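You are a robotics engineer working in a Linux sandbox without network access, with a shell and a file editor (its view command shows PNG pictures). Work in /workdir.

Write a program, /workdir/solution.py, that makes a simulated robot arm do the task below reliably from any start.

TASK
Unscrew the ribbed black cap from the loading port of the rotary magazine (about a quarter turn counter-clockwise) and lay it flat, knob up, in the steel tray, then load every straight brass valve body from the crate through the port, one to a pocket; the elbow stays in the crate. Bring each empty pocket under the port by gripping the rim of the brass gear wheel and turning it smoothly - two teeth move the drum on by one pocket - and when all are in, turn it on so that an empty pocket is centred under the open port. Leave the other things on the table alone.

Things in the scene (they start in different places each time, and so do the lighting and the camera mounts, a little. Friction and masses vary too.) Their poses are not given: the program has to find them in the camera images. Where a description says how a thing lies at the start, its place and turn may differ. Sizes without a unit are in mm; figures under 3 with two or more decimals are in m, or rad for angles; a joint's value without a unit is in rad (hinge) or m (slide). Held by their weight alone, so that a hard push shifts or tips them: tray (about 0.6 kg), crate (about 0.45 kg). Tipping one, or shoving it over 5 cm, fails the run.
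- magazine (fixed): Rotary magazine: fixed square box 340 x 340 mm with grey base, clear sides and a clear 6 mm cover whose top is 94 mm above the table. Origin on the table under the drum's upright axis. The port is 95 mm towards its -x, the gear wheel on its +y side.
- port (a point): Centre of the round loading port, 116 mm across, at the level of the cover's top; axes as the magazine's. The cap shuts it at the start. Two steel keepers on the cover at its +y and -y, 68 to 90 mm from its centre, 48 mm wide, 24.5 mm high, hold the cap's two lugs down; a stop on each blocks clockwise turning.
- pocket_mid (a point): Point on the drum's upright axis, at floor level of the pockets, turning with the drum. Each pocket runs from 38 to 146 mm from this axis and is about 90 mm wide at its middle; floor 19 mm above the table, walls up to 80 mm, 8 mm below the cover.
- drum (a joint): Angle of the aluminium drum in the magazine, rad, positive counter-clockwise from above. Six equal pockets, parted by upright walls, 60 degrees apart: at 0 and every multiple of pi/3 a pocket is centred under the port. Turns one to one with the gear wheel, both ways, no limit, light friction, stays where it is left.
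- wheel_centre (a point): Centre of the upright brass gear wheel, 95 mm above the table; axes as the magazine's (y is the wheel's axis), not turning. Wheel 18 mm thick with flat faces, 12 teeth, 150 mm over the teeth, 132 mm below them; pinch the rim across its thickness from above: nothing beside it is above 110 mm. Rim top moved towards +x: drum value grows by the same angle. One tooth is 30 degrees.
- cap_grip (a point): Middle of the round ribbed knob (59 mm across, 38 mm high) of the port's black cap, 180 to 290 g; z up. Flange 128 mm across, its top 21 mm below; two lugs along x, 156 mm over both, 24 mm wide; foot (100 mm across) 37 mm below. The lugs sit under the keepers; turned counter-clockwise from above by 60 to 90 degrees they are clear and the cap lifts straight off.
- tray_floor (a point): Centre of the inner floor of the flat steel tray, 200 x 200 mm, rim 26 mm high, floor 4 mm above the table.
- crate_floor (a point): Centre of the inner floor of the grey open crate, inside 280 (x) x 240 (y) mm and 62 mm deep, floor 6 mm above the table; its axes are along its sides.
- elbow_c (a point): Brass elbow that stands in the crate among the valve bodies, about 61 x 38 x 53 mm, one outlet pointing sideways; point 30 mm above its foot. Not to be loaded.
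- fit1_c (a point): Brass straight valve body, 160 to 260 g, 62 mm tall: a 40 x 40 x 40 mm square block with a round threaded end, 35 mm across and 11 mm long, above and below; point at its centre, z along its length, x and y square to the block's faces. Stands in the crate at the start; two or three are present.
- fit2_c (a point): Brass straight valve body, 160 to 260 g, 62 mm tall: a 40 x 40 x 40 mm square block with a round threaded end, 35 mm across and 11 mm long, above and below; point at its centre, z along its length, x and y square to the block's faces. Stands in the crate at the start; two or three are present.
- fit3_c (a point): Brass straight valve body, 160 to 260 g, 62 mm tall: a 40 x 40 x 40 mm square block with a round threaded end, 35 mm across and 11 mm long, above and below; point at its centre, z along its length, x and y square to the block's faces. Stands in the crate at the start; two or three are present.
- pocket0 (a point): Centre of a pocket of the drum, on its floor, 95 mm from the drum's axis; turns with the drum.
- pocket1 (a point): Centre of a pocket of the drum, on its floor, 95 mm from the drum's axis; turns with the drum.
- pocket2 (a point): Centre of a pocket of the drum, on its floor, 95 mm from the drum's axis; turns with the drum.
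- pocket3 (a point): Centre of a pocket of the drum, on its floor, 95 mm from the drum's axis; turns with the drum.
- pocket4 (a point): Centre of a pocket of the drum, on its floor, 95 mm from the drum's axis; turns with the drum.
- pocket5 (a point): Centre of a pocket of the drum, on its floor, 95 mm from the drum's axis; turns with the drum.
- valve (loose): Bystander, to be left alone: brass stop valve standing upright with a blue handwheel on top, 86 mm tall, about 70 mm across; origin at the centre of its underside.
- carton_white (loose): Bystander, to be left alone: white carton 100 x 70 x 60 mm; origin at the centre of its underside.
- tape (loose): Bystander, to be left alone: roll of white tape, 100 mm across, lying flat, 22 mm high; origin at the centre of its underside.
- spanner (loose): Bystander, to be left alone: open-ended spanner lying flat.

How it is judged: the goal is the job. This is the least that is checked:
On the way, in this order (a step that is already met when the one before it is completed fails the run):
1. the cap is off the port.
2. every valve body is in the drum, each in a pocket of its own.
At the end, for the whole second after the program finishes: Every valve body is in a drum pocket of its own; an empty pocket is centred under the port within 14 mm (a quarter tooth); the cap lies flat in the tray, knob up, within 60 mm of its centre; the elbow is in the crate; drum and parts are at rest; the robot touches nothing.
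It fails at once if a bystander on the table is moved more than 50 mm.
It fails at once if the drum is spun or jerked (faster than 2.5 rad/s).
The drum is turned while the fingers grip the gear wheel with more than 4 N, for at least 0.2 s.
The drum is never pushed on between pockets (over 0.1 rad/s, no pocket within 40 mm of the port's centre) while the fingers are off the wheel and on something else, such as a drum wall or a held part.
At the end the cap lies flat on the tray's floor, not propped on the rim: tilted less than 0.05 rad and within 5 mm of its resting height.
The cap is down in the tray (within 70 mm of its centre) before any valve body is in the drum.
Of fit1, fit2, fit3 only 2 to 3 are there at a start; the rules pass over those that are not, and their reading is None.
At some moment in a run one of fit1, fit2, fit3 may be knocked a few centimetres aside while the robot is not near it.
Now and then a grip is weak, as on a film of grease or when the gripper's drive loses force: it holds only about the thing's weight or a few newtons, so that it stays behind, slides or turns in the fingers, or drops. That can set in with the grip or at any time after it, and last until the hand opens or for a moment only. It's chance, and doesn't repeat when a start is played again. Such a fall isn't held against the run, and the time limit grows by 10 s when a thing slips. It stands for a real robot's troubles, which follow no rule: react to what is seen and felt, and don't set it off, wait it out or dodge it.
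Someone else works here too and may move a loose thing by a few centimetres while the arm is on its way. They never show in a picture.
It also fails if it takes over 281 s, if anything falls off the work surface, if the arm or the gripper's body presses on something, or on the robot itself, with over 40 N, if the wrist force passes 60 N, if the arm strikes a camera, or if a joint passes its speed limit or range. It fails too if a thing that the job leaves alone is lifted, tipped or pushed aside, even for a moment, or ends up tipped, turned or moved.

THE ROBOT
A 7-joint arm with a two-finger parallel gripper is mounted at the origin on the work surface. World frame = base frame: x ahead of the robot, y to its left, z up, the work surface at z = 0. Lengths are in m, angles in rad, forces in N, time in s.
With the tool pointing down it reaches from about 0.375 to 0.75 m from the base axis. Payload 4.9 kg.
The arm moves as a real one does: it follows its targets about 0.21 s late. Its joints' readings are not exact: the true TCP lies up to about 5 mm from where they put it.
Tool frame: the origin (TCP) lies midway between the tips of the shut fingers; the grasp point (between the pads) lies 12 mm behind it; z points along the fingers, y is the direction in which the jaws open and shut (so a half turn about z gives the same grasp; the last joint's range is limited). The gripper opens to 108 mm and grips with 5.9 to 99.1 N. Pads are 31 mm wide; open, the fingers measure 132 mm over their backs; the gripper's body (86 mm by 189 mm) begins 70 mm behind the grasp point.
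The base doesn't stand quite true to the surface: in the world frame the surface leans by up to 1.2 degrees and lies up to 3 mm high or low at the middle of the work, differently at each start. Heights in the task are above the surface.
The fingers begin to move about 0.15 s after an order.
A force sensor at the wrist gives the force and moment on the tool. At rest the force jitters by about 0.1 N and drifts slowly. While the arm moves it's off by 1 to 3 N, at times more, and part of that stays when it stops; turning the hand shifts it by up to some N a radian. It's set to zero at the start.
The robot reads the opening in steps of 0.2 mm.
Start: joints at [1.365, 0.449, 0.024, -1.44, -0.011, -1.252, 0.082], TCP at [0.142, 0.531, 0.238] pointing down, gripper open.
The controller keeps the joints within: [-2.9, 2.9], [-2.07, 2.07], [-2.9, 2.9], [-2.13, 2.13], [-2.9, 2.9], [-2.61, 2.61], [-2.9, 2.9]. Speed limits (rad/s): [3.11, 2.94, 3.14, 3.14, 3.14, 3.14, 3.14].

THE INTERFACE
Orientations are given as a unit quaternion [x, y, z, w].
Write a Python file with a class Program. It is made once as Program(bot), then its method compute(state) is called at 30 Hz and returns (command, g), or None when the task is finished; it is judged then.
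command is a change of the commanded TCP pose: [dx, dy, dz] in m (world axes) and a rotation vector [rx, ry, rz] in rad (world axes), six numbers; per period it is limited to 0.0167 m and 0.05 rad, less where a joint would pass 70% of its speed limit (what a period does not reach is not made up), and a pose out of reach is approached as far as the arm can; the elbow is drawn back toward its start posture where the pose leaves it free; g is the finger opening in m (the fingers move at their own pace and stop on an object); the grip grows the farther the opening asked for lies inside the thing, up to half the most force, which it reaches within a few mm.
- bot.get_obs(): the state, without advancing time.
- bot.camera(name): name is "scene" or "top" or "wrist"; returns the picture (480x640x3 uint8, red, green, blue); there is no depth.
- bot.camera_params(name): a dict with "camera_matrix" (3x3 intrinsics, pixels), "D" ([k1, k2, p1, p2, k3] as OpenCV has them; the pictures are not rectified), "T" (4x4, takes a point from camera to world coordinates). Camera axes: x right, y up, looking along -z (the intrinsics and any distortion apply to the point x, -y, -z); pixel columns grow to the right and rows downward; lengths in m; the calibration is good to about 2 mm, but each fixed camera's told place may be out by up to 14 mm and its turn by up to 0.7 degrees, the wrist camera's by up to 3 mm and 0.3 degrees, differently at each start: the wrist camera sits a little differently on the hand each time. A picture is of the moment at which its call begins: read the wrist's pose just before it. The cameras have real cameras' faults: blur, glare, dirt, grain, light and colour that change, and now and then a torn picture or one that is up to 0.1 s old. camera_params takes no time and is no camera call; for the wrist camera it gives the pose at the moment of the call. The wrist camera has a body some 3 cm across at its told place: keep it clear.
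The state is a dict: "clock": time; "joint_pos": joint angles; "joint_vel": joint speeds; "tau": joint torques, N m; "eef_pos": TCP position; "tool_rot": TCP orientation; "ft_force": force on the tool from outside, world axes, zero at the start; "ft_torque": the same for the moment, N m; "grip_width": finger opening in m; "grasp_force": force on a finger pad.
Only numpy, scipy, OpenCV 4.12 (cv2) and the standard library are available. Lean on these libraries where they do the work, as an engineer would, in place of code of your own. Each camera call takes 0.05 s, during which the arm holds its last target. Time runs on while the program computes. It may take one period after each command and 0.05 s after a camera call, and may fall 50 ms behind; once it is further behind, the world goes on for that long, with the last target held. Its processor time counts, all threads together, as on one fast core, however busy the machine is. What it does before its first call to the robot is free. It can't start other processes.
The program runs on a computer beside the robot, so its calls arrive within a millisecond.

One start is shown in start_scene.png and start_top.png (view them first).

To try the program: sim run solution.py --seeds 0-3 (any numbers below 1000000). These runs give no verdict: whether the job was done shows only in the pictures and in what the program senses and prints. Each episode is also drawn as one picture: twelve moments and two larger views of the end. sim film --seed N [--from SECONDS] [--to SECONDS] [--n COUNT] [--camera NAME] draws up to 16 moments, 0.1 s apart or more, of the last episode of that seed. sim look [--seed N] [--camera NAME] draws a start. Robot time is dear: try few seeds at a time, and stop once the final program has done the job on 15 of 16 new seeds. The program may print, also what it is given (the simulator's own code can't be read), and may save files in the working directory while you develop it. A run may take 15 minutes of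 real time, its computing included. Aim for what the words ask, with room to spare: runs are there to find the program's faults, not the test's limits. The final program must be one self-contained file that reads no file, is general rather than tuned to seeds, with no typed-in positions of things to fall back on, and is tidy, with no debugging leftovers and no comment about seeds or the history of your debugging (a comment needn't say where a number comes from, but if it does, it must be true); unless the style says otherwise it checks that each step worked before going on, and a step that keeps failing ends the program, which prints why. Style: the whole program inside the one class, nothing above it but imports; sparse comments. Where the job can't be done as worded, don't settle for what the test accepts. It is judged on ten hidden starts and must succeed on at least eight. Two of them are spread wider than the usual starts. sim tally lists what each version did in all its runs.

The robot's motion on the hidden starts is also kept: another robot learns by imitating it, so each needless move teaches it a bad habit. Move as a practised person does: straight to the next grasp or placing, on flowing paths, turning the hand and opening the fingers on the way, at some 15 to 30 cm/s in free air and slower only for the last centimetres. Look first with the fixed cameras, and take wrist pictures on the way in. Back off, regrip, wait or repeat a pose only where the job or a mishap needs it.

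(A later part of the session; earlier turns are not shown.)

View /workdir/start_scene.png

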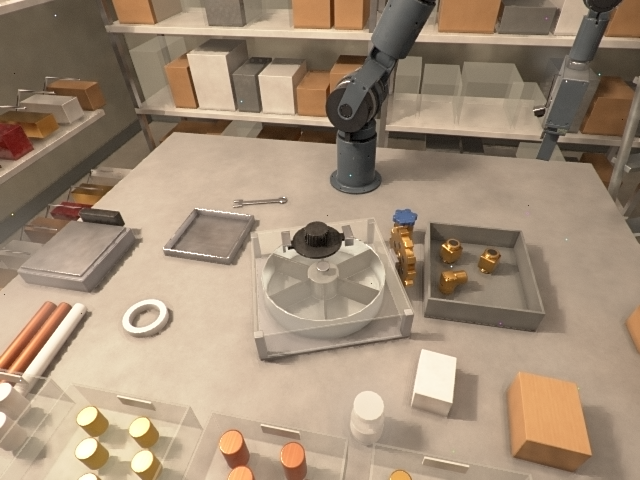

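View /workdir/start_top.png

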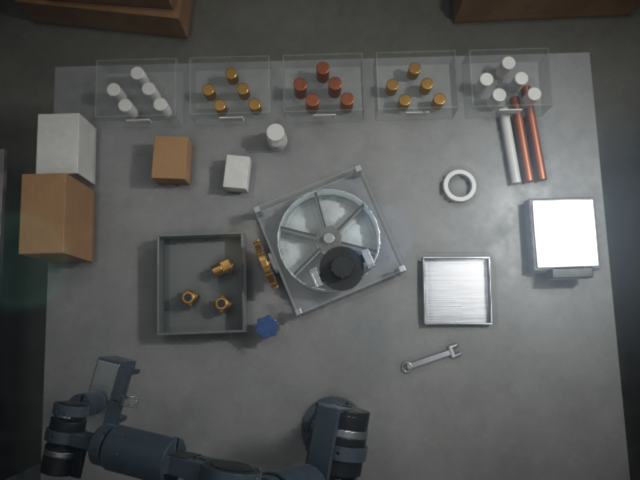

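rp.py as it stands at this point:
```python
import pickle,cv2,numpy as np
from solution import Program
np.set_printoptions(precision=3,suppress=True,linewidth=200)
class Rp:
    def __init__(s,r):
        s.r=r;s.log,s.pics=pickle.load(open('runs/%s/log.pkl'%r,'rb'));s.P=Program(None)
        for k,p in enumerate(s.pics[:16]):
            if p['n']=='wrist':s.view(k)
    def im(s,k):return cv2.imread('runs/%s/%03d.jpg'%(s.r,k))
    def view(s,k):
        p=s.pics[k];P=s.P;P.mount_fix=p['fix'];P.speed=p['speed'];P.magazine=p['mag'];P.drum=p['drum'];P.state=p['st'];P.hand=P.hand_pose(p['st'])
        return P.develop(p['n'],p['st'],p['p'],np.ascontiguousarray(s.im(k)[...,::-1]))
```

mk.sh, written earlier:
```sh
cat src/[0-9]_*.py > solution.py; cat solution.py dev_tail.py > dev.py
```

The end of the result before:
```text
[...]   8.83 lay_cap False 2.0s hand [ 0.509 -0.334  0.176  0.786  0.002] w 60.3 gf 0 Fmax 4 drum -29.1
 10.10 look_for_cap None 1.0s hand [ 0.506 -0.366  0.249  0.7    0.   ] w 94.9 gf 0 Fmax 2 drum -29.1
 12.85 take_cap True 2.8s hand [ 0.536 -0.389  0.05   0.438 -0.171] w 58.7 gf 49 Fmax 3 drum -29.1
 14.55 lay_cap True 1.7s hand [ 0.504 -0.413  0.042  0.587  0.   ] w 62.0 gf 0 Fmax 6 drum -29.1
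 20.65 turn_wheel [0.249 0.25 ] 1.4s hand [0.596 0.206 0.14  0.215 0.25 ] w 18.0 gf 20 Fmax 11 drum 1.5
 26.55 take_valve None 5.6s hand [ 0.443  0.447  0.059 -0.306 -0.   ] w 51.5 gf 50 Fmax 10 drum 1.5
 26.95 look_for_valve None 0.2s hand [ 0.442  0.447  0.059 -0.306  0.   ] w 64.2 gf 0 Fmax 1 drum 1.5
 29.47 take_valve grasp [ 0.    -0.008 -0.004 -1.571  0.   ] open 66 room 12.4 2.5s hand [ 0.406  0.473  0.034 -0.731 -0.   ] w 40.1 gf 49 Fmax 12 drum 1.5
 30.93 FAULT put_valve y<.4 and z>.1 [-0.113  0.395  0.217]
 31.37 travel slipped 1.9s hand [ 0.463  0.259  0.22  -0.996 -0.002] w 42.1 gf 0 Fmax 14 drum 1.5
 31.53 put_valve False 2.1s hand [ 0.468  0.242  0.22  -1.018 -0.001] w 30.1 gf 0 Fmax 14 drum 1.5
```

```bash
cd /workdir; awk '$1>20.6' runs/96275/log.txt | grep -v fit_edges | cut -c1-130; python3 - <<'E'
from rp import *
import subprocess
R=Rp('96275');ks=[k for k,p in enumerate(R.pics) if p['st']['clock']>22.5 and p['n']=='wrist'];print(ks)
ks=ks[:6]+ks[-9:-1]+[len(R.pics)-2]
subprocess.run(['python3','sheet.py','96275',*map(str,ks)]);a=cv2.imread('m.png')
R=Rp('45041');n=len(R.pics);subprocess.run(['python3','sheet.py','45041',str(n-3),str(n-2),str(n-1)]);cv2.imwrite('m.png',np.vstack([a,cv2.imread('m.png')]))
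E
tail -12 runs/45041/log.txt | cut -c1-130
```

View /workdir/m.png

```text
 20.65      . drum_angle 25   0.02617993877991498
 20.65      . pocket_is_full 25   False
 20.65      . pocket_is_full 25   False
 20.65 turn_wheel [0.249 0.25 ] 1.4s hand [0.596 0.206 0.14  0.215 0.25 ] shift [-0.   0.6 -0.4] w 18.0 gf 20 Fmax 11 drum 1.5
 20.95 release None 0.3s hand [0.597 0.206 0.14  0.215 0.253] shift [-0.   0.6 -0.4] w 20.8 gf 0 Fmax 11 drum 1.5
 20.95      . find_tray 26   True
 20.95      . lug_angle 26   1.5707963267948966
 20.95      . cap_in_tray 26   True
 20.95      . choose_grasp 26   grasp [ 0.     0.    -0.004 -1.571  0.   ] open 66 room 9.1
 20.95      . choose_grasp 26   grasp [ 0.     0.    -0.004  0.     0.   ] open 66 room 17.7
 20.95      . choose_grasp 26   grasp [ 0.     0.    -0.004  0.     0.   ] open 66 room 17.7
 20.95      . watch_parts 27   False
 21.25      . watch_parts 28   False
 21.53      . watch_parts 29   False
 21.82      . fit_brass 30  elbow (array([0.504, 0.46 , 0.038, 3.667, 0.   , 0.   ]), 0.133, 0.998)
 21.82      . watch_parts 30   False
 22.10      . fit_brass 31  elbow (array([0.499, 0.461, 0.038, 3.6  , 0.   , 0.   ]), 0.196, 1.0)
 22.10      . fit_brass 31  standing (array([0.408, 0.471, 0.038, 1.013, 0.   , 0.   ]), 0.453, 1.0)
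 22.10      . fit_brass 31  standing (array([0.44 , 0.404, 0.038, 0.951, 0.   , 0.   ]), 0.885, 1.0)
 22.10      . fit_brass 31  elbow (array([0.503, 0.466, 0.037, 3.841, 0.   , 0.   ]), 0.097, 0.855)
 22.10      . fit_brass 31  standing (array([0.397, 0.479, 0.038, 0.844, 0.   , 0.   ]), 0.037, 0.661)
 22.10      . fit_brass 31  standing (array([0.437, 0.451, 0.038, 0.595, 0.   , 0.   ]), -0.06, 0.564)
 22.10      . find_lost 31   3
 22.10      . watch_parts 31   False
 22.10      . choose_grasp 31   grasp [ 0.007 -0.007  0.022 -0.785  0.   ] open 61 room 5.5
 22.40      . fit_brass 32  elbow (array([0.508, 0.465, 0.037, 3.705, 0.   , 0.   ]), 0.029, 0.935)
 22.40      . fit_brass 32  standing (array([0.399, 0.477, 0.038, 0.85 , 0.   , 0.   ]), 0.004, 0.683)
 22.40      . fit_brass 32  standing (array([0.44 , 0.45 , 0.038, 0.402, 0.   , 0.   ]), -0.025, 0.708)
 22.40      . watch_parts 32   False
 22.40      . choose_grasp 32   grasp [ 0.     0.     0.022 -0.785  0.   ] open 61 room 4.8
 22.68      . fit_brass 33  elbow (array([0.509, 0.465, 0.037, 3.744, 0.   , 0.   ]), 0.02, 0.975)
 22.68      . fit_brass 33  standing (array([0.399, 0.476, 0.038, 0.864, 0.   , 0.   ]), 0.021, 0.828)
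 22.68      . fit_brass 33  standing (array([0.443, 0.447, 0.038, 0.582, 0.   , 0.   ]), -0.007, 0.857)
 22.68      . watch_parts 33   False
 22.97      . fit_brass 34  elbow (array([0.508, 0.464, 0.037, 3.719, 0.   , 0.   ]), 0.025, 0.957)
 22.97      . fit_brass 34  standing (array([0.399, 0.475, 0.038, 0.819, 0.   , 0.   ]), 0.018, 0.457)
 22.97      . fit_brass 34  standing (array([0.443, 0.446, 0.038, 0.451, 0.   , 0.   ]), -0.013, 0.906)
 22.97      . watch_parts 34   True
 25.32 travel arrived 4.4s hand [ 0.442  0.447  0.061 -0.306 -0.   ] shift [ 4.8 57.5 26.4] w 61.1 gf 0 Fmax 3 drum 1.5
 26.55 grip True 1.2s hand [ 0.443  0.447  0.059 -0.306 -0.   ] shift [ 4.8 57.5 26.4] w 51.5 gf 50 Fmax 10 drum 1.5
 26.55 take_valve None 5.6s hand [ 0.443  0.447  0.059 -0.306 -0.   ] shift [ 4.8 57.5 26.4] w 51.5 gf 50 Fmax 10 drum 1.5
 26.75 release None 0.2s hand [ 0.443  0.447  0.059 -0.306 -0.   ] shift [ 4.8 57.5 26.4] w 54.4 gf 0 Fmax 9 drum 1.5
 26.95      . fit_brass 35  elbow (array([0.505, 0.461, 0.037, 3.655, 0.   , 0.   ]), 0.178, 1.0)
 26.95      . fit_brass 35  standing (array([0.398, 0.477, 0.038, 0.859, 0.   , 0.   ]), 1.0, 0.0)
 26.95      . fit_brass 35  standing (array([0.441, 0.447, 0.038, 0.469, 0.   , 0.   ]), -0.053, 0.643)
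 26.95      . fit_brass 35  elbow (array([0.508, 0.464, 0.037, 3.746, 0.   , 0.   ]), 0.012, 0.933)
 26.95      . find_lost 35   2
 26.95      . watch_parts 35   True
 26.95 look_for_valve None 0.2s hand [ 0.442  0.447  0.059 -0.306  0.   ] shift [ 4.8 57.5 26.4] w 64.2 gf 0 Fmax 1 drum 1.5
 26.95      . choose_grasp 35   grasp [ 0.    -0.008 -0.004 -1.571  0.   ] open 66 room 12.4
 26.95      . choose_grasp 35   grasp [ 0.     0.     0.022 -0.785  0.   ] open 61 room 6.4
 26.95      . choose_grasp 35   grasp [ 0.    -0.008 -0.004 -1.571  0.   ] open 66 room 12.4
 26.95      . fit_brass 36  elbow (array([0.509, 0.464, 0.037, 3.743, 0.   , 0.   ]), 0.012, 0.931)
 26.95      . fit_brass 36  standing (array([0.398, 0.477, 0.038, 0.859, 0.   , 0.   ]), 1.0, 0.0)
 26.95      . fit_brass 36  standing (array([0.44 , 0.447, 0.038, 0.462, 0.   , 0.   ]), -0.052, 0.687)
 26.95      . watch_parts 36   False
 27.25      . fit_brass 37  elbow (array([0.508, 0.464, 0.037, 3.749, 0.   , 0.   ]), 0.012, 0.928)
 27.25      . fit_brass 37  standing (array([0.398, 0.477, 0.038, 0.859, 0.   , 0.   ]), 1.0, 0.0)
 27.25      . fit_brass 37  standing (array([0.441, 0.447, 0.038, 0.463, 0.   , 0.   ]), -0.05, 0.677)
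 27.25      . watch_parts 37   False
 27.53      . fit_brass 38  elbow (array([0.509, 0.464, 0.037, 3.741, 0.   , 0.   ]), 0.013, 0.937)
 27.53      . fit_brass 38  standing (array([0.398, 0.477, 0.038, 0.859, 0.   , 0.   ]), 1.0, 0.0)
 27.53      . fit_brass 38  standing (array([0.441, 0.447, 0.038, 0.499, 0.   , 0.   ]), -0.039, 0.742)
 27.53      . watch_parts 38   False
 27.82      . fit_brass 39  elbow (array([0.509, 0.464, 0.037, 3.753, 0.   , 0.   ]), 0.008, 0.963)
 27.82      . fit_brass 39  standing (array([0.397, 0.477, 0.038, 0.949, 0.   , 0.   ]), 0.021, 0.574)
 27.82      . fit_brass 39  standing (array([0.443, 0.446, 0.038, 0.477, 0.   , 0.   ]), -0.017, 0.858)
 27.82      . watch_parts 39   False
 28.10      . fit_brass 40  elbow (array([0.509, 0.464, 0.037, 3.762, 0.   , 0.   ]), 0.005, 0.985)
 28.10      . fit_brass 40  standing (array([0.4  , 0.477, 0.038, 0.81 , 0.   , 0.   ]), -0.025, 0.906)
 28.10      . fit_brass 40  standing (array([0.444, 0.446, 0.038, 0.398, 0.   , 0.   ]), -0.005, 0.901)
 28.10      . watch_parts 40   True
 28.38      . fit_brass 41  elbow (array([0.509, 0.465, 0.037, 3.76 , 0.   , 0.   ]), 0.006, 0.988)
 28.38      . fit_brass 41  standing (array([0.399, 0.478, 0.038, 0.838, 0.   , 0.   ]), 0.005, 0.942)
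 28.38      . fit_brass 41  standing (array([0.444, 0.447, 0.039, 0.382, 0.   , 0.   ]), -0.026, 0.936)
 28.38      . watch_parts 41   True
 29.00 travel arrived 2.1s hand [ 0.405  0.472  0.039 -0.73   0.   ] shift [0.9 0.4 0.2] w 66.0 gf 0 Fmax 2 drum 1.5
 29.47 grip True 0.5s hand [ 0.406  0.473  0.034 -0.731 -0.   ] shift [0.8 0.4 0.2] w 40.1 gf 49 Fmax 12 drum 1.5
 29.47 take_valve grasp [ 0.    -0.008 -0.004 -1.571  0.   ] open 66 room 12.4 2.5s hand [ 0.406  0.473  0.034 -0.731 -0.   ] shif
 30.93 FAULT put_valve y<.4 and z>.1 [-0.113  0.395  0.217]
 31.37 brake None 0.2s hand [ 0.463  0.259  0.22  -0.996 -0.002] shift [0. 0. 0.] w 42.1 gf 0 Fmax 2 drum 1.5
 31.37 travel slipped 1.9s hand [ 0.463  0.259  0.22  -0.996 -0.002] shift [0. 0. 0.] w 42.1 gf 0 Fmax 14 drum 1.5
 31.53 put_valve False 2.1s hand [ 0.468  0.242  0.22  -1.018 -0.001] shift [0. 0. 0.] w 30.1 gf 0 Fmax 14 drum 1.5
 31.77 release None 0.2s hand [ 0.468  0.239  0.219 -1.02   0.001] shift [0. 0. 0.] w 34.3 gf 0 Fmax 2 drum 1.5
 31.97      . fit_brass 42  elbow (array([0.509, 0.464, 0.037, 3.76 , 0.   , 0.   ]), 1.0, 0.0)
 31.97      . fit_brass 42  standing (array([0.443, 0.447, 0.04 , 0.394, 0.   , 0.   ]), 1.0, 0.0)
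 31.97      . find_lost 42   0
 31.97      . watch_parts 42   False
 32.55 travel arrived 0.6s hand [ 0.465  0.256  0.244 -1.021  0.   ] shift [0. 0. 0.] w 65.8 gf 0 Fmax 2 drum 1.5
 32.82      . fit_brass 43  elbow (array([0.509, 0.464, 0.037, 3.76 , 0.   , 0.   ]), 1.0, 0.0)
 32.82      . fit_brass 43  standing (array([0.443, 0.447, 0.04 , 0.394, 0.   , 0.   ]), 1.0, 0.0)
 32.82      . find_lost 43   0
 32.82      . watch_parts 43   False
 32.82      . pocket_is_full 43   False
 32.82      . find_lost 44   0
 32.82      . watch_parts 44   False
 32.82      . pocket_is_full 44   False
 32.82      . find_lost 45   0
 32.82      . watch_parts 45   False
 32.82      . pocket_is_full 45   False
 34.03 travel arrived 1.2s hand [ 0.537  0.399  0.248 -0.263  0.002] shift [0. 0. 0.] w 66.0 gf 0 Fmax 3 drum 1.5
 34.30      . fit_brass 46  elbow (array([0.505, 0.462, 0.037, 3.811, 0.   , 0.   ]), 0.036, 0.389)
 34.30      . fit_brass 46  standing (array([0.443, 0.447, 0.04 , 0.394, 0.   , 0.   ]), 1.0, 0.0)
 34.30      . find_lost 46   0
 34.30      . watch_parts 46   False
 34.30      . pocket_is_full 46   False
 34.30      . find_lost 47   0
 34.30      . watch_parts 47   False
 34.30      . pocket_is_full 47   False
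 34.30      . find_lost 48   0
 34.30      . watch_parts 48   False
 34.30      . pocket_is_full 48   False
 35.28 travel arrived 1.0s hand [0.529 0.408 0.249 0.489 0.002] shift [0. 0. 0.] w 66.0 gf 0 Fmax 1 drum 1.5
 35.55      . fit_brass 49  elbow (array([0.504, 0.461, 0.037, 3.745, 0.   , 0.   ]), 0.013, 0.833)
 35.55      . fit_brass 49  standing (array([0.441, 0.444, 0.04 , 0.479, 0.   , 0.   ]), 0.074, 0.391)
 35.55      . find_lost 49   0
 35.55      . watch_parts 49   False
 35.55      . pocket_is_full 49   False
 35.55      . find_lost 50   0
 35.55      . watch_parts 50   False
 35.55      . pocket_is_full 50   False
 35.55      . find_lost 51   0
 35.55      . watch_parts 51   False
 35.55      . pocket_is_full 51   False
[33, 34, 35, 36, 37, 38, 39, 40, 41, 42, 43, 46, 49, 52]
 57.07      . pocket_is_full 92   False
 57.07      . pocket_is_full 92   False
 57.07 turn_wheel [0.55  0.425] 2.3s hand [ 0.603  0.154  0.134 -0.025  0.441] shift [-0.3 -1.1 -1.6] w 18.3 gf 21 Fmax 21 drum 11
 57.37 release None 0.3s hand [ 0.604  0.152  0.134 -0.025  0.441] shift [-0.3 -1.1 -1.6] w 21.1 gf 0 Fmax 13 drum 117.0
 57.37      . choose_grasp 92   grasp [ 0.     0.    -0.006 -3.142  0.   ] open 66 room -0.8
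 57.37      . choose_grasp 92   grasp [ 0.     0.    -0.006 -3.142  0.   ] open 66 room -0.8
 59.07 travel arrived 1.7s hand [ 0.417  0.319  0.251 -0.027  0.021] shift [0. 0. 0.] w 66.0 gf 0 Fmax 2 drum 117.0
 59.33      . fit_brass 93  elbow (array([0.59 , 0.321, 0.035, 5.399, 0.   , 0.   ]), 0.029, 1.0)
 59.33      . fit_brass 93  lying (array([0.415, 0.324, 0.026, 2.091, 0.   , 0.   ]), 0.028, 1.0)
 59.33      . fit_edges 93   (array([ 0.522,  0.344, -0.   ,  0.039,  0.   ,  0.   ]), 0.655)
 59.33      . watch_parts 93   True
 59.33      . choose_grasp 93   grasp [ 0.008  0.    -0.006 -3.142  0.   ] open 66 room -0.6
```

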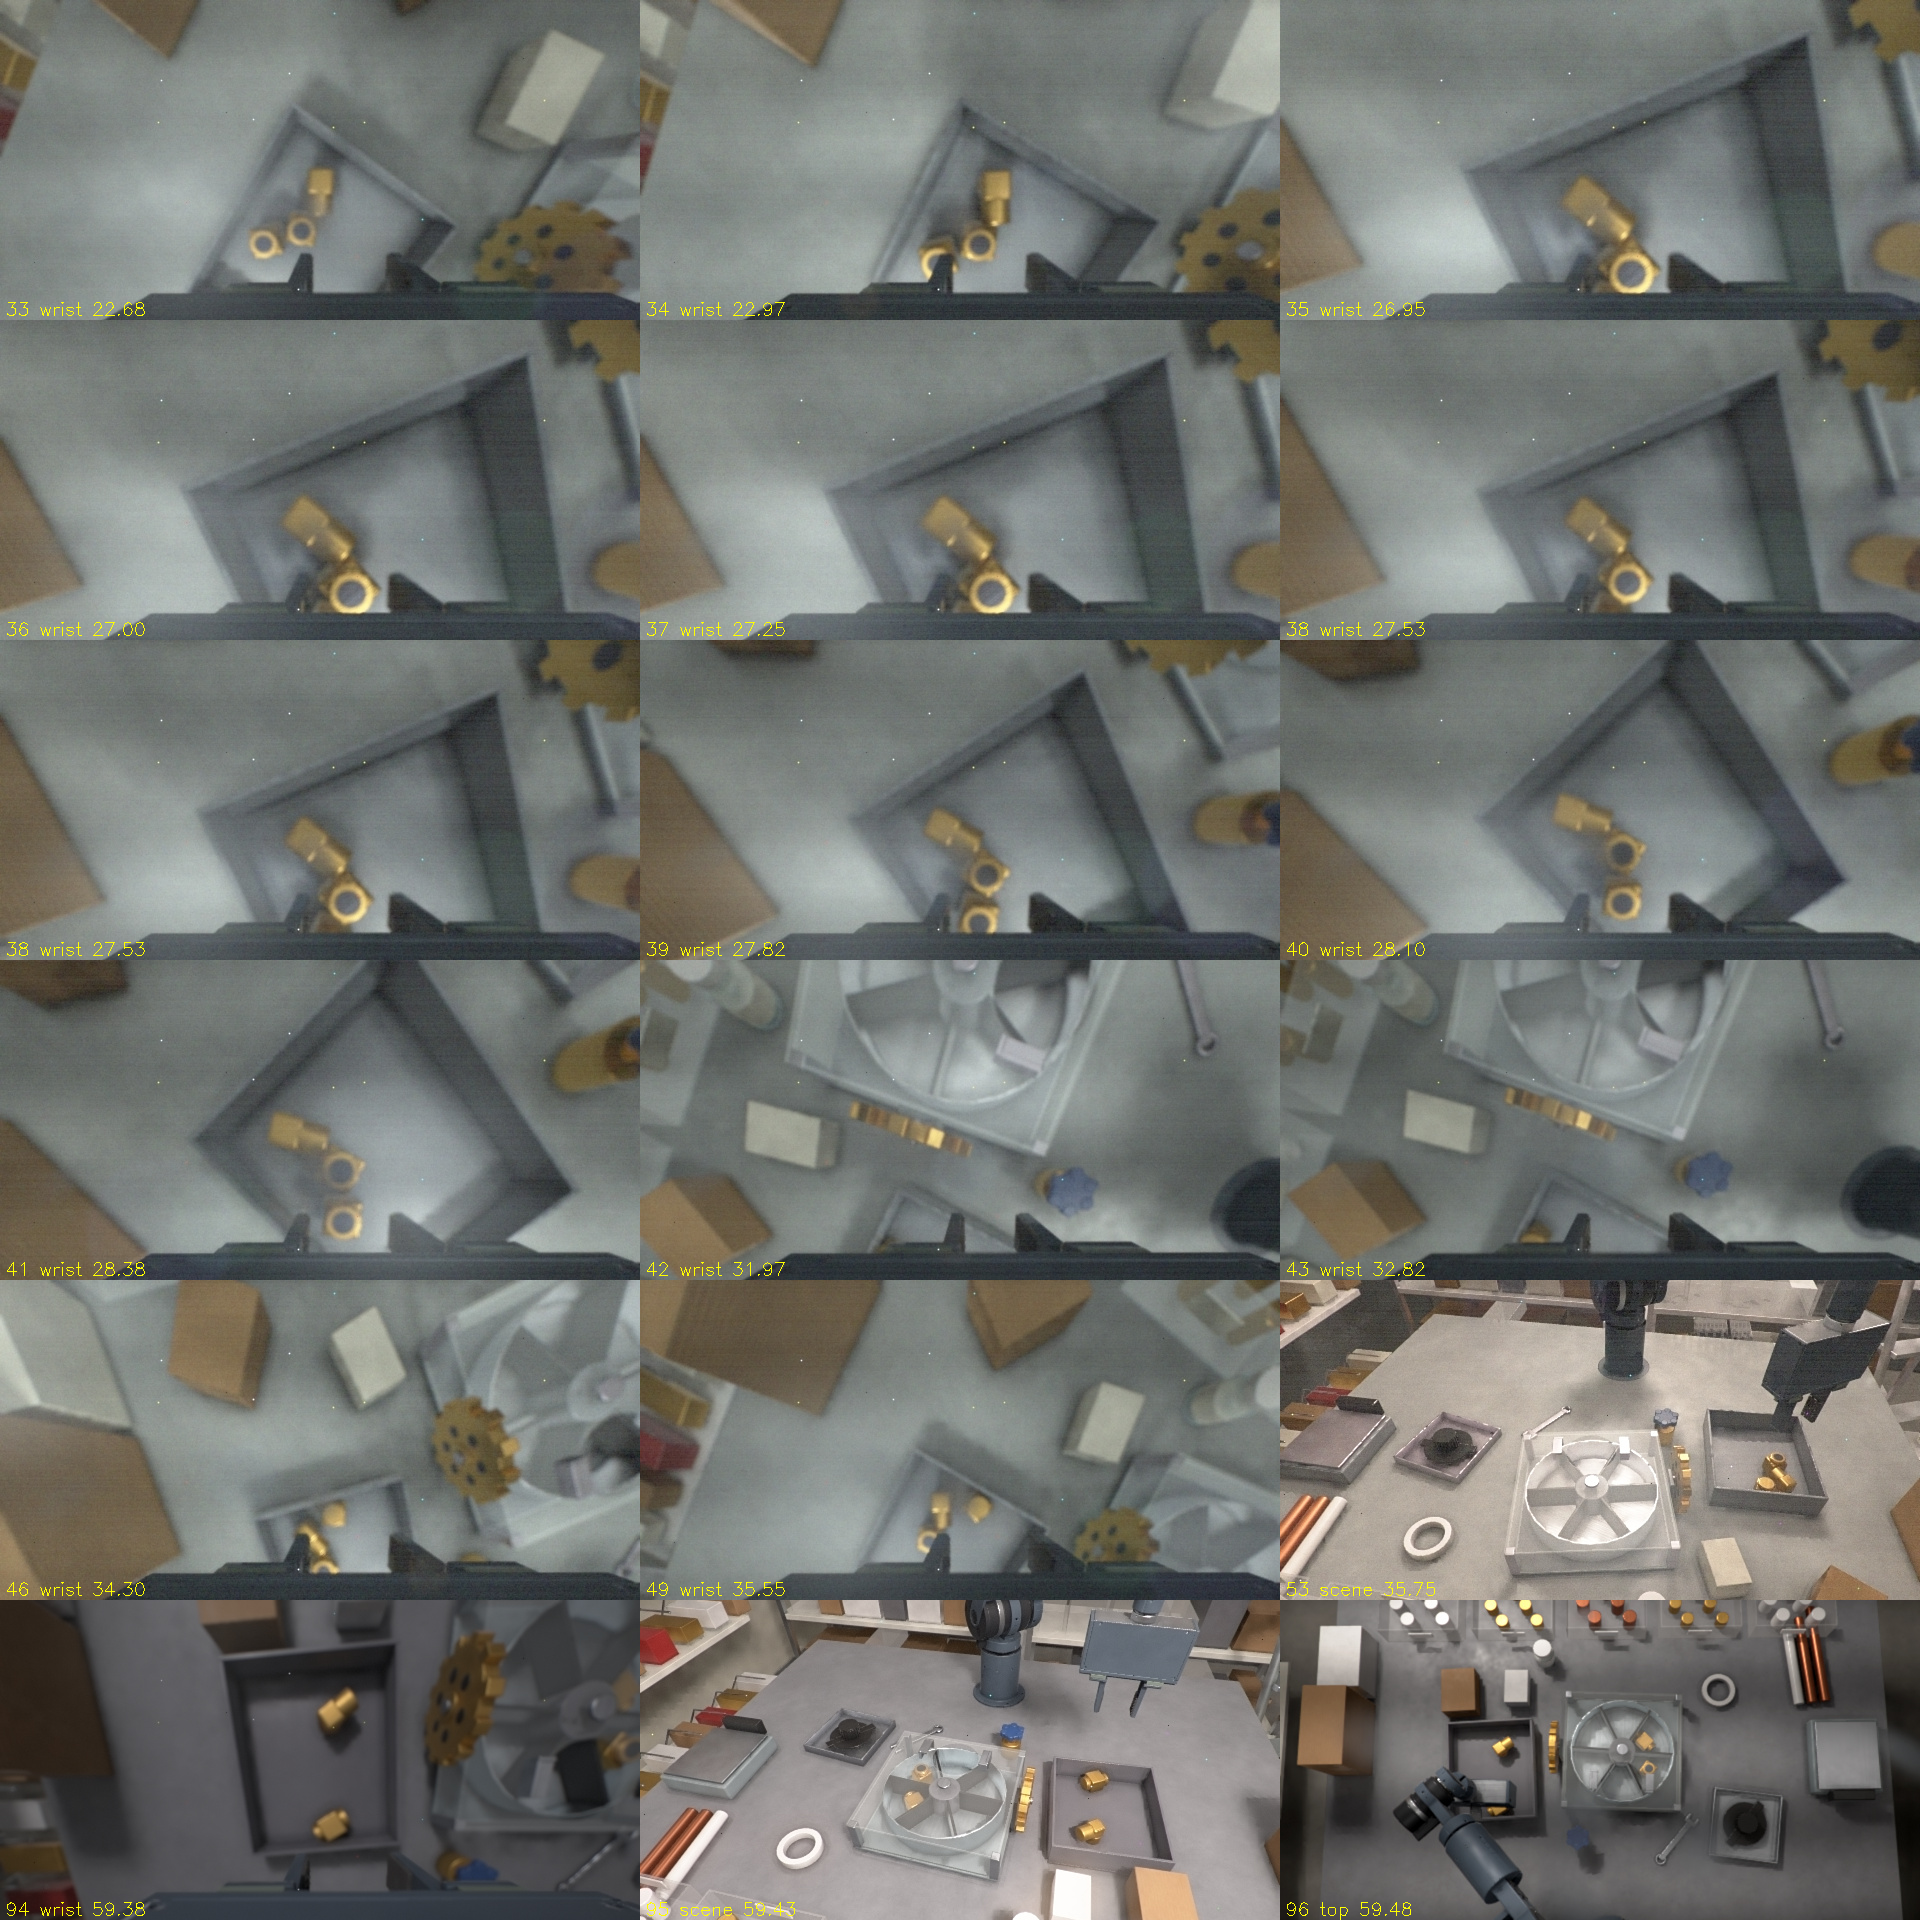

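```bash
cd /workdir && ls && cat mk.sh mkf.sh ed.py && wc -l src/* && cat src/0_head.py src/1_init.py src/2_see.py
```

```bash
cd /workdir && cat src/3_move.py src/4_track.py
```

```bash
cd /workdir && cat src/5_job.py; cat dev_tail.py; cat rp.py
```

```text
an.py
an2.py
coarse.pkl
d
dev.py
dev_tail.py
ed.py
ends.py
exp.py
fa.py
faults.py
fb.py
fly.py
grab.py
kin.py
last
m.png
m1.png
m2.png
mk.sh
mkf.sh
mont.py
old
p0.py
pics
pl.py
rp.py
runs
salv.py
sheet.py
solution.py
src
st.py
start_scene.png
start_top.png
t1.py
t2.py
t3.py
t4.py
t5.py
t6.py
tl.py
tz.py
wa.py
z.py
cat src/[0-9]_*.py > solution.py; cat solution.py dev_tail.py > dev.py
mkf () 
{ 
    ( cat dev.py;
    echo "PLAN=$2";
    cat faults.py ) > $1
}
show () 
{ 
    for r in runs/*;
    do
        echo $r;
        grep -vE '  \. |release|back_off|brake|set_down|grip True|travel arr' $r/log.txt | sed 's/shift.*\] w/w/' | cut -c1-170;
    done
}
import glob
def rep(a,b):
    n=0
    for f in glob.glob('src/*.py'):
        s=open(f).read()
        if a in s:
            assert s.count(a)==1,('multi',a);open(f,'w').write(s.replace(a,b));n+=1
    assert n==1,('missing',n,a)
def between(a,b,new):
    for f in glob.glob('src/*.py'):
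        s=open(f).read()
        if a in s:
            i=s.index(a);j=s.index(b,i+1) if b else len(s);open(f,'w').write(s[:i]+new+s[j:]);return
    assert 0,a
   12 src/0_head.py
   45 src/1_init.py
  341 src/2_see.py
  276 src/3_move.py
  278 src/4_track.py
  308 src/5_job.py
 1260 total
import itertools
from types import SimpleNamespace

import cv2
import numpy as np
from scipy import fft
from scipy.spatial.transform import Rotation


class Program:
    """Uncaps the rotary magazine and loads the valve bodies. Poses are [x, y, z, yaw, pitch, roll]."""

    PORT = np.array([-0.095, 0.0, 0.094])
    CAP_SEAT = np.array([-0.095, 0.0, 0.121])
    WHEEL = np.array([0.0, 0.1975, 0.095])
    PITCH = np.pi / 3
    PAD = 0.012
    PAD_STIFFNESS = 37000
    TICK = 1 / 30
    LIGHT = 9
    GOOD_FIT = 0.14

    def __init__(self, bot):
        cv2.setNumThreads(1)
        self.bot = bot
        self.build_models()
        self.mount_fix, self.finger_offsets = {}, []
        self.magazine = self.tray = self.crate = self.cap = self.stop_valve = None
        self.load = self.pinch = self.narrows = None
        self.capped, self.cap_in_place, self.lugs, self.cap_views = True, False, None, []
        self.drum = 0.0
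        self.parts, self.filled = [], set()
        self.moves, self.history = [], []
        self.shift, self.wanted_shift = np.zeros(6), np.zeros(6)
        self.opening, self.speed, self.behind = 0.108, 0.0, 0.0
        self.state = None
        self.script = self.job()

    def compute(self, state):
        hand = self.hand_pose(state)
        if self.state is None:
            self.base, self.target, self.sent = hand.copy(), hand.copy(), hand.copy()
            self.expected = np.array([hand, hand])
        else:
            self.follow(state, hand)
        self.state, self.hand = state, hand
        try:
            next(self.script)
        except StopIteration:
            return None
        except RuntimeError as why:
            print("Stopped:", why)
            return None
        if self.pinch is None:
            return self.command(), self.opening
        return self.command(), state["grip_width"] - self.pinch / self.PAD_STIFFNESS

    # ---- geometry ----

    @staticmethod
    def turn(pose):
        (a, b, c), (d, e, f) = np.cos(pose[3:6]), np.sin(pose[3:6])
        return np.array([[a * b, a * e * f - d * c, a * e * c + d * f],
                         [d * b, d * e * f + a * c, d * e * c - a * f],
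                         [-e, b * f, b * c]])

    def to_world(self, pose, points):
        return np.asarray(points) @ self.turn(pose).T + pose[:3]

    def to_local(self, pose, points):
        return (np.asarray(points) - pose[:3]) @ self.turn(pose)

    @staticmethod
    def wrap(angle, period):
        return (angle + period / 2) % period - period / 2

    # An edge model has a row per sample: point, tangent, shade (1 lighter inside, -1 darker, 0 either).
    @staticmethod
    def ring(radius, z, shade, count, x=0.0):
        a = np.linspace(0, 2 * np.pi, count, endpoint=False)
        c, s, o = np.cos(a), np.sin(a), np.zeros(count)
        return np.c_[x + radius * c, radius * s, o + z, -s, c, o, o + shade]

    @staticmethod
    def rectangle(hx, hy, z, shade, count, x=0.0, y=0.0):
        corners = np.array([[hx, hy], [-hx, hy], [-hx, -hy], [hx, -hy]]) + [x, y]
        return np.array([[*(a + t * (b - a)), z, *((b - a) / np.linalg.norm(b - a)), 0, shade]
                         for a, b in zip(corners, np.roll(corners, -1, 0))
                         for t in (np.arange(count) + 1) / (count + 1)])

    @staticmethod
    def block(hx, hy, z0, z1, bevel):
        return np.array([[sx * (hx - a), sy * (hy - bevel + a), z] for sx in (-1, 1) for sy in (-1, 1)
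                         for a in (0, bevel) for z in (z0, z1)])

    def cylinder(self, radius, z0, z1):
        return np.vstack([self.ring(radius, z, 0, 16)[:, :3] for z in (z0, z1)])

    def build_models(self):
        ring, rectangle = self.ring, self.rectangle
        housing = [ring(0.151, 0.080, 1, 72), ring(0.0155, 0.097, 1, 12), rectangle(0.171, 0.171, 0.094, 0, 14)]
        keepers = [rectangle(0.027, 0.011, 0.1185, 1, 3, -0.095 + 0.003 * k, 0.079 * k) for k in (-1, 1)]
        self.open_edges = np.vstack(housing + keepers)
        lidded = np.linalg.norm(self.open_edges[:, :2] - self.PORT[:2], axis=1) < 0.066
        self.shut_edges = np.vstack([self.open_edges[~lidded], ring(0.064, 0.100, -1, 40, -0.095)])
        self.cap_edges = np.vstack([ring(0.064, -0.021, -1, 48), ring(0.0285, 0.019, 0, 16)])
        self.tray_rim = rectangle(0.102, 0.102, 0.026, 0, 20)
        self.tray_edges = np.vstack([self.tray_rim, rectangle(0.102, 0.102, 0.002, 0, 16)])
        self.crate_edges = np.vstack([rectangle(0.140 + d, 0.120 + d, 0.068, 0, 16) for d in (0, 0.005)])
        body = [self.block(0.020, 0.020, -0.020, 0.020, 0.003), self.cylinder(0.0175, -0.031, 0.031)]
        outlet = self.cylinder(0.0145, 0, 0.042)[:, ::-1] + [0, 0, 0.007]
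        # Shapes of the brass parts: convex solids, dark bores, height of the centre, period in yaw.
        self.shapes = {
            "standing": (body, [self.cylinder(0.011, 0.031, 0.031)], 0.031, np.pi / 2),
            "lying": ([solid[:, ::-1] for solid in body], [], 0.020, np.pi),
            "elbow": ([self.block(0.016, 0.016, -0.009, 0.023, 0.003), self.cylinder(0.019, -0.030, -0.009), outlet],
                      [], 0.030, 2 * np.pi)}

    # ---- pictures ----

    def look(self, name):
        state, params = self.bot.get_obs(), self.bot.camera_params(name)
        return self.develop(name, state, params, self.bot.camera(name))

    def develop(self, name, state, params, picture):
        rgb = cv2.medianBlur(picture, 3) if name == "wrist" else picture
        rgb = cv2.GaussianBlur(rgb.astype(np.float32), (0, 0), 0.7)
        white = np.median(rgb[100:280:8, ::8].reshape(-1, 3), axis=0) + 1
        red, green, blue = (plane / level for plane, level in zip(cv2.split(rgb), white))
        grey = (red + green + blue) / 3
        # Yellowness is scaled by the strongest nearby, so that glare and haze do not hide the brass.
        brass = (red - blue) / (grey + 0.15)
        level = cv2.dilate(cv2.blur(brass[::4, ::4], (2, 2)), np.ones((13, 13)))
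        brass *= 0.65 / cv2.resize(np.maximum(cv2.blur(level, (5, 5)), 0.3), grey.shape[::-1])
        view = SimpleNamespace(name=name, time=state["clock"], K=params["camera_matrix"], D=params["D"],
                               T=params["T"].copy(),
                               grey=cv2.log(grey + 0.15), brass=brass,
                               valid=np.ones(grey.shape, np.float32), speed=0.0)
        view.T[:3, 3] += self.mount_fix.get(name, 0)
        if name == "wrist":
            view.speed = self.speed
            hand = self.hand_pose(state)
            if len(self.finger_offsets) < 7 and state["grip_width"] > 0.08:
                self.sight_fingers(view, hand, state["grip_width"])
            view.T[:3, 3] -= self.turn(hand) @ np.median(self.finger_offsets or [np.zeros(3)], axis=0)
            finger = self.block(0.0155, 0.006, 0, 0.082, 0)
            for side in (-1, 1):
                self.hide(view, self.to_world(hand, finger + [0, side * (state["grip_width"] / 2 + 0.006), 0]))
            self.hide(view, self.to_world(hand, self.block(0.021, 0.095, 0.082, 0.170, 0)))
        return view

    def sight_fingers(self, view, hand, opening):
        """Notes how far the fingertips appear from their true place: the wrist camera's mounting error."""
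        outline = ([[x, 0.0005, 0, 1, 0, 0] for x in np.linspace(-0.008, 0.011, 8)]
                   + [[0.0145, y, 0, 0, 1, 0] for y in np.linspace(0.005, 0.01, 4)]
                   + [[0.0145, 0.012, z, 0, 0, 1] for z in np.linspace(0.005, 0.045, 6)])
        edges = np.array([[x, side * (y + opening / 2), *rest, 0] for x, y, *rest in outline for side in (-1, 1)])
        pose, found = self.fit_edges([view], edges, hand, [0.005, 0.005, 0.005, 0, 0, 0])
        if found > 0.7:
            self.finger_offsets.append(self.to_local(hand, pose[:3]))

    def hide(self, view, points):
        outline = cv2.convexHull(np.int32(np.clip(self.project(view, points), -4000, 4000)))
        cv2.fillConvexPoly(view.valid, outline, 0)
        cv2.polylines(view.valid, [outline], True, 0, 7)

    @staticmethod
    def project(view, points):
        local = (points - view.T[:3, 3]) @ view.T[:3, :3]
        depth = np.maximum(-local[..., 2], 0.01)
        x, y = local[..., 0] / depth, -local[..., 1] / depth
        if view.D.any():
            k1, k2, p1, p2, k3 = view.D
            r = x * x + y * y
            gain = 1 + r * (k1 + r * (k2 + r * k3))
            x, y = (x * gain + 2 * p1 * x * y + p2 * (r + 2 * x * x),
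                    y * gain + 2 * p2 * x * y + p1 * (r + 2 * y * y))
        return np.stack([view.K[0, 0] * x + view.K[0, 2], view.K[1, 1] * y + view.K[1, 2]], -1)

    @staticmethod
    def sample(image, pixels, border=cv2.BORDER_REPLICATE):
        return cv2.remap(image, pixels.astype(np.float32), None, cv2.INTER_LINEAR, borderMode=border)

    def seen(self, view, pixels):
        return self.sample(view.valid, pixels, cv2.BORDER_CONSTANT) > 0.99

    def ground(self, view, centre, half, z, step):
        """Points of a level grid and the pixels they fall on."""
        x, y = np.meshgrid(*(c + np.arange(-h, h, step) for c, h in zip(centre, np.broadcast_to(half, 2))))
        points = np.dstack([x, y, np.full(x.shape, z)])
        return points, self.project(view, points)

    def search(self, view, edges, centre, half, z, yaws, allowed=None, step=0.004):
        """Best level pose of an edge model, by correlating edge directions in the rectified picture."""
        height = np.median(edges[:, 2])
        sight = (view.T[:2, 3] - centre[:2]) / (view.T[2, 3] - z - height)
        reach = np.linalg.norm(edges[:, :2], axis=1).max() + 0.02
        points, pixels = self.ground(view, centre[:2], np.add(half, reach), z + height, step)
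        grey = cv2.GaussianBlur(self.sample(view.grey, pixels), (0, 0), 0.6)
        slope = cv2.Sobel(grey, -1, 1, 0) + 1j * cv2.Sobel(grey, -1, 0, 1)
        seen = self.seen(view, pixels)
        slope *= seen / np.sqrt(np.abs(slope) ** 2 + 9 * np.median(np.abs(slope[seen])) ** 2 + 0.01) if seen.any() else 0
        size = [fft.next_fast_len(n) for n in grey.shape]
        blur = np.exp(-15 * (fft.fftfreq(size[0])[:, None] ** 2 + fft.fftfreq(size[1]) ** 2)).astype(np.float32)
        groups = [(edges[rows], power, fft.fft2(slope ** power, size) * blur)
                  for rows, power in ((edges[:, 6] < 0, 1), (edges[:, 6] >= 0, 2)) if rows.any()]
        inside = np.all(np.abs(points[..., :2] - centre[:2]) <= half, axis=2)
        if allowed is not None:
            inside &= allowed(points[..., :2])
        best = -1, None
        for yaw in yaws:
            spectrum = 0
            for rows, power, field in groups:
                at = ((rows[:, 0] + 1j * rows[:, 1]) * np.exp(1j * yaw) - complex(*sight) * (rows[:, 2] - height)) / step
                outward = (rows[:, 4] - 1j * rows[:, 3]) * np.exp(1j * yaw)
                kernel = np.zeros(size, np.complex64)
                np.add.at(kernel, (np.int32(np.round(at.imag)), np.int32(np.round(at.real))), outward ** power)
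                spectrum = spectrum + field * fft.fft2(kernel).conj()
            score = fft.ifft2(spectrum).real[:grey.shape[0], :grey.shape[1]] * inside / len(edges)
            peak = np.unravel_index(score.argmax(), score.shape)
            if score[peak] > best[0]:
                best = score[peak], np.r_[points[peak][:2], z, yaw, 0, 0]
        return best[1], best[0]

    def edge_strength(self, view, edges, pose, offsets):
        """Contrast across each model edge at the given pixel offsets, in 0..1, and the edges' normals."""
        at = self.project(view, self.to_world(pose, edges[:, :3]))
        along = self.project(view, self.to_world(pose, edges[:, :3] + 0.001 * edges[:, 3:6])) - at
        along /= np.linalg.norm(along, axis=1, keepdims=True) + 1e-9
        normal = along[:, ::-1] * [-1, 1]
        pixels = at[:, None] + normal[:, None] * offsets[:, None]
        rise = sum(self.sample(view.grey, pixels + (k * along + side * normal)[:, None]) * side / 3
                   for k in (-2, 0, 2) for side in (-1, 1))
        rise = np.where(edges[:, 6:] == 0, np.abs(rise), np.maximum(-rise * edges[:, 6:], 0))
        seen = self.seen(view, pixels)
        return rise * seen, seen.all(axis=1), at, normal

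    def fit_edges(self, views, edges, guess, spread):
        """Pose that lays an edge model on the pictures, and the share of its edges found there."""
        free = np.flatnonzero(spread)
        spread, pose = np.asarray(spread, float)[free], guess.copy()
        for widths in ((4, 4, 3, 3, 2, 2), (2, 1.5, 1.5, 1.2, 1.2)):
            offsets = np.arange(-2.5 * widths[0], 2.5 * widths[0] + 0.1, 0.5)
            rises, jacobians = [], []
            for view in views:
                rise, _, at, normal = self.edge_strength(view, edges, pose, offsets)
                moved = [self.project(view, self.to_world(pose + 1e-4 * np.eye(6)[k], edges[:, :3])) for k in free]
                jacobians.append(np.einsum("knd,nd->nk", moved - at, normal) / 1e-4)
                rises.append(rise)
            rise, jacobian, change = np.vstack(rises), np.vstack(jacobians), np.zeros(len(free))
            for width in widths:
                weight = rise ** 2 * np.exp(-0.5 * ((offsets - (jacobian @ change)[:, None]) / width) ** 2)
                mass = weight.sum(axis=1) + 1e-12
                trust = mass / (mass + 5 * width * 0.035 ** 2)
                weighted = jacobian.T * trust * 0.2
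                change = np.linalg.solve(weighted @ jacobian + np.diag(spread ** -2),
                                         weighted @ (weight @ offsets / mass) - (pose - guess)[free] / spread ** 2)
            pose[free] += change
        found = (rise * (np.abs(offsets - (jacobian @ change)[:, None]) < 1.5)).max(axis=1) > 0.6 * rise.max(axis=1)
        return pose, float(np.mean(trust * found))

    def drum_angle(self, views, magazine):
        """Turn of the drum within one pocket, or None where the walls do not stand out."""
        angles = np.radians(np.arange(0, 360, 0.5)) + np.pi / 6
        out, across = np.c_[np.cos(angles), np.sin(angles)], np.c_[-np.sin(angles), np.cos(angles)]
        walls = [np.dstack([out[:, None] * np.linspace(0.048, 0.138, 12)[:, None] + side * across[:, None],
                            np.full((720, 12), 0.080)]) for side in (-0.005, 0, 0.005)]
        total = 0
        for view in views:
            pixels = [self.project(view, self.to_world(magazine, wall)) for wall in walls]
            left, middle, right = (self.sample(view.grey, p) for p in pixels)
            seen = self.seen(view, pixels[1]) & (np.linalg.norm((walls[1] - self.PORT)[..., :2], axis=2) > 0.07)
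            steps = sum(np.abs((np.clip(side - middle, -0.15, 0.15) * seen).mean(axis=1)) for side in (left, right))
            score = np.sqrt(steps).reshape(6, -1).mean(axis=0) ** 2
            total = total + np.mean([np.roll(score, k) for k in range(-3, 4)], axis=0) / (np.median(score) + 0.002)
        return self.wrap(np.radians(0.5 * total.argmax()), self.PITCH) if total.max() > 2.2 * np.median(total) else None

    def window(self, view, point, span):
        """A square of the picture, span metres wide around a point, in cells of 3.4 mm."""
        scale = 0.00086 * view.K[0, 0] / max((view.T[:3, 3] - point[:3]) @ view.T[:3, 2], 0.05)
        cells = round(span / 0.00344)
        corner = self.project(view, point[:3]) - 2 * cells * scale
        pixels = corner + scale * (4 * np.dstack(np.meshgrid(np.arange(cells), np.arange(cells))) + 1.5)
        return SimpleNamespace(view=view, corner=corner, scale=scale, cells=cells,
                               brass=self.sample(view.brass, pixels), seen=self.seen(view, pixels))

    def draw(self, window, kind, pose):
        solids, bores = self.shapes[kind][:2]
        canvas = np.zeros((4 * window.cells, 4 * window.cells), np.uint8)
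        pixels = self.project(window.view, self.to_world(pose, np.vstack(solids + bores)))
        pixels, start = np.int32((pixels - window.corner) * 16 / window.scale), 0
        for k, solid in enumerate(solids + bores):
            outline = cv2.convexHull(pixels[start:start + len(solid)])
            cv2.fillConvexPoly(canvas, outline, 255 * (k < len(solids)), cv2.LINE_8, 4)
            start += len(solid)
        return np.float32(cv2.resize(canvas, window.brass.shape, interpolation=cv2.INTER_AREA)) / 255

    def uncovered(self, window, parts):
        return np.all([window.seen] + [cv2.dilate(self.draw(window, part.kind, part.pose), None) < 0.1
                                       for part in parts], axis=0)

    def turned(self, kind, point):
        """A brass part in each of its turns, with the middle of its bulk over a point."""
        middle = np.vstack(self.shapes[kind][0]).mean(axis=0) * [1, 1, 0]
        poses = [np.r_[point[:3], yaw, 0, 0] for yaw in np.arange(0, self.shapes[kind][3] - 0.1, np.pi / 12)]
        return [np.r_[self.to_world(pose, -middle), pose[3:]] for pose in poses]

    def hypotheses(self, view, kind, point, known):
        """The two poses near a point in which a part covers the most brass and the least else."""
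        window = self.window(view, point, 0.11)
        worth = np.float32(np.clip((window.brass - 0.3) / 0.15, -1, 1) * self.uncovered(window, known))
        ranked = []
        for pose in self.turned(kind, point):
            shape = self.draw(window, kind, pose)
            template = shape - 0.3 * (cv2.dilate(shape, None) - shape)
            _, score, _, cell = cv2.minMaxLoc(cv2.matchTemplate(np.pad(worth, 4), template, cv2.TM_CCORR))
            ranked.append((score, pose, np.subtract(cell, 4) * 4 * window.scale))
        slope = (self.project(view, point[:3] + 0.001 * np.eye(3)[:2]) - self.project(view, point[:3])).T / 0.001
        return [pose + np.r_[np.linalg.solve(slope, pixels), 0, 0, 0, 0]
                for _, pose, pixels in sorted(ranked, key=lambda entry: -entry[0])[:2]]

    def fit_brass(self, view, kind, guess, others=(), any_yaw=True):
        """Pose that lays a brass part's silhouette on the picture, its misfit and the share of it in view."""
        window = self.window(view, guess, 0.11)
        brass, seen = window.brass, self.uncovered(window, others)
        if seen.sum() < 200:
            return guess, 1.0, 0.0
        low, high = np.percentile(brass[seen], [25, 93])
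        target = np.clip((brass - low) / max(high - low, 0.35) * 2 - 0.4, 0, 1)

        def misfit(pose, blur):
            return cv2.GaussianBlur((self.draw(window, kind, pose) - target) * seen, (0, 0), blur).ravel()

        def refine(pose, blurs, count):
            steps = np.diag([0.002, 0.002, 0, 0.12, 0, 0])[[0, 1, 3][:count]]
            for blur in blurs:
                jacobian = np.array([misfit(pose + s, blur) - misfit(pose - s, blur) for s in steps]) / 2
                change = np.linalg.solve(jacobian @ jacobian.T + 0.01 * np.eye(count), -jacobian @ misfit(pose, blur))
                pose = pose + np.clip(change, -4, 4) @ steps
            return pose

        pose = refine(guess, (3, 2), 2)
        if any_yaw:
            middle = self.to_world(pose, np.vstack(self.shapes[kind][0]).mean(axis=0) * [1, 1, 0])
            pose = min(self.turned(kind, middle), key=lambda p: np.sum(misfit(p, 1) ** 2))
        pose = refine(pose, (1.5, 0.8, 0.8), 3)
        shape = self.draw(window, kind, pose)
        near = cv2.dilate(shape, None, iterations=2).ravel() > 0.1
        area = (shape * seen).sum() + 1
        error = float(np.sum(misfit(pose, 0.6)[near] ** 2) / area)
        return pose, error - 0.07 * (kind == "standing" and self.shows_bore(view, pose)), float(area / (shape.sum() + 1))

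    def shows_bore(self, view, pose):
        rings = np.array([self.ring(radius, 0.031, 0, 12)[:, :3] for radius in (0.004, 0.014)])
        pixels = self.project(view, self.to_world(pose, rings))
        bore, wall = self.sample(view.brass, pixels)
        seen = self.seen(view, pixels).all(axis=0)
        return bool(seen.sum() > 4 and np.percentile(wall[seen], 20) - bore[seen].mean() > 0.1)

    def brass_spots(self, view, centre, half, z, known=(), spacing=0.045, least=0.35):
        """Centres of brass patches of about a part's size that the known parts do not explain."""
        points, pixels = self.ground(view, centre[:2], half, z, 0.003)
        view = SimpleNamespace(**{**vars(view), "valid": view.valid.copy()})
        for part in known:
            self.hide(view, self.to_world(part.pose, np.vstack(self.shapes[part.kind][0])))
        mask = (self.sample(view.brass, pixels) > 0.3) & self.seen(view, pixels)
        _, labels, stats, _ = cv2.connectedComponentsWithStats(np.uint8(mask))
        mask &= stats[labels, cv2.CC_STAT_AREA] * 0.003 ** 2 < 0.014
        cover, spots = cv2.GaussianBlur(np.float32(mask), (0, 0), 4.5), []
        while cover.max() > least and len(spots) < 12:
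            cell = np.unravel_index(cover.argmax(), cover.shape)
            spots.append(points[cell])
            cv2.circle(cover, (int(cell[1]), int(cell[0])), round(spacing / 0.003), 0, -1)
        return spots

    def hide_fixed_brass(self, view):
        self.hide(view, self.to_world(self.magazine, self.cylinder(0.077, -0.011, 0.011)[:, [0, 2, 1]] + self.WHEEL))
        if self.stop_valve is not None:
            self.hide(view, self.cylinder(0.030, 0, 0.086) + self.stop_valve[:3])

    def pocket_is_full(self, view):
        """Whether there is brass in the pocket under the port."""
        pocket = self.pocket_pose(self.pocket_at_port(), 0.06)
        points, pixels = self.ground(view, pocket[:2], 0.06, pocket[2], 0.003)
        inward, aside, _ = self.to_local(pocket, points).transpose(2, 0, 1)
        inside = (np.hypot(inward, aside) < 0.05) & (np.abs(aside) < 0.5 * (0.095 - inward)) & self.seen(view, pixels)
        return bool(np.sum(inside & (self.sample(view.brass, pixels) > 0.3)) > 40)

    def lug_angle(self, view, cap):
        """Direction of the cap's lugs, or None where they do not show."""
        angles = np.radians(np.arange(0, 360, 3))
        grey = [self.sample(view.grey, self.project(view, self.to_world(np.r_[cap[:3], 0, 0, 0], np.dstack(
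            [np.outer(radii, np.cos(angles)), np.outer(radii, np.sin(angles)), np.full((3, 120), -0.021)]))))
            for radii in ([0.052, 0.055, 0.058], [0.069, 0.072, 0.075])]
        step = np.abs(grey[1] - np.median(grey[0])).mean(axis=0).reshape(2, -1).max(axis=0)
        step = np.mean([np.roll(step, k) for k in range(-2, 3)], axis=0)
        return angles[step.argmin()] if step.min() < 0.55 * np.median(step) else None
```

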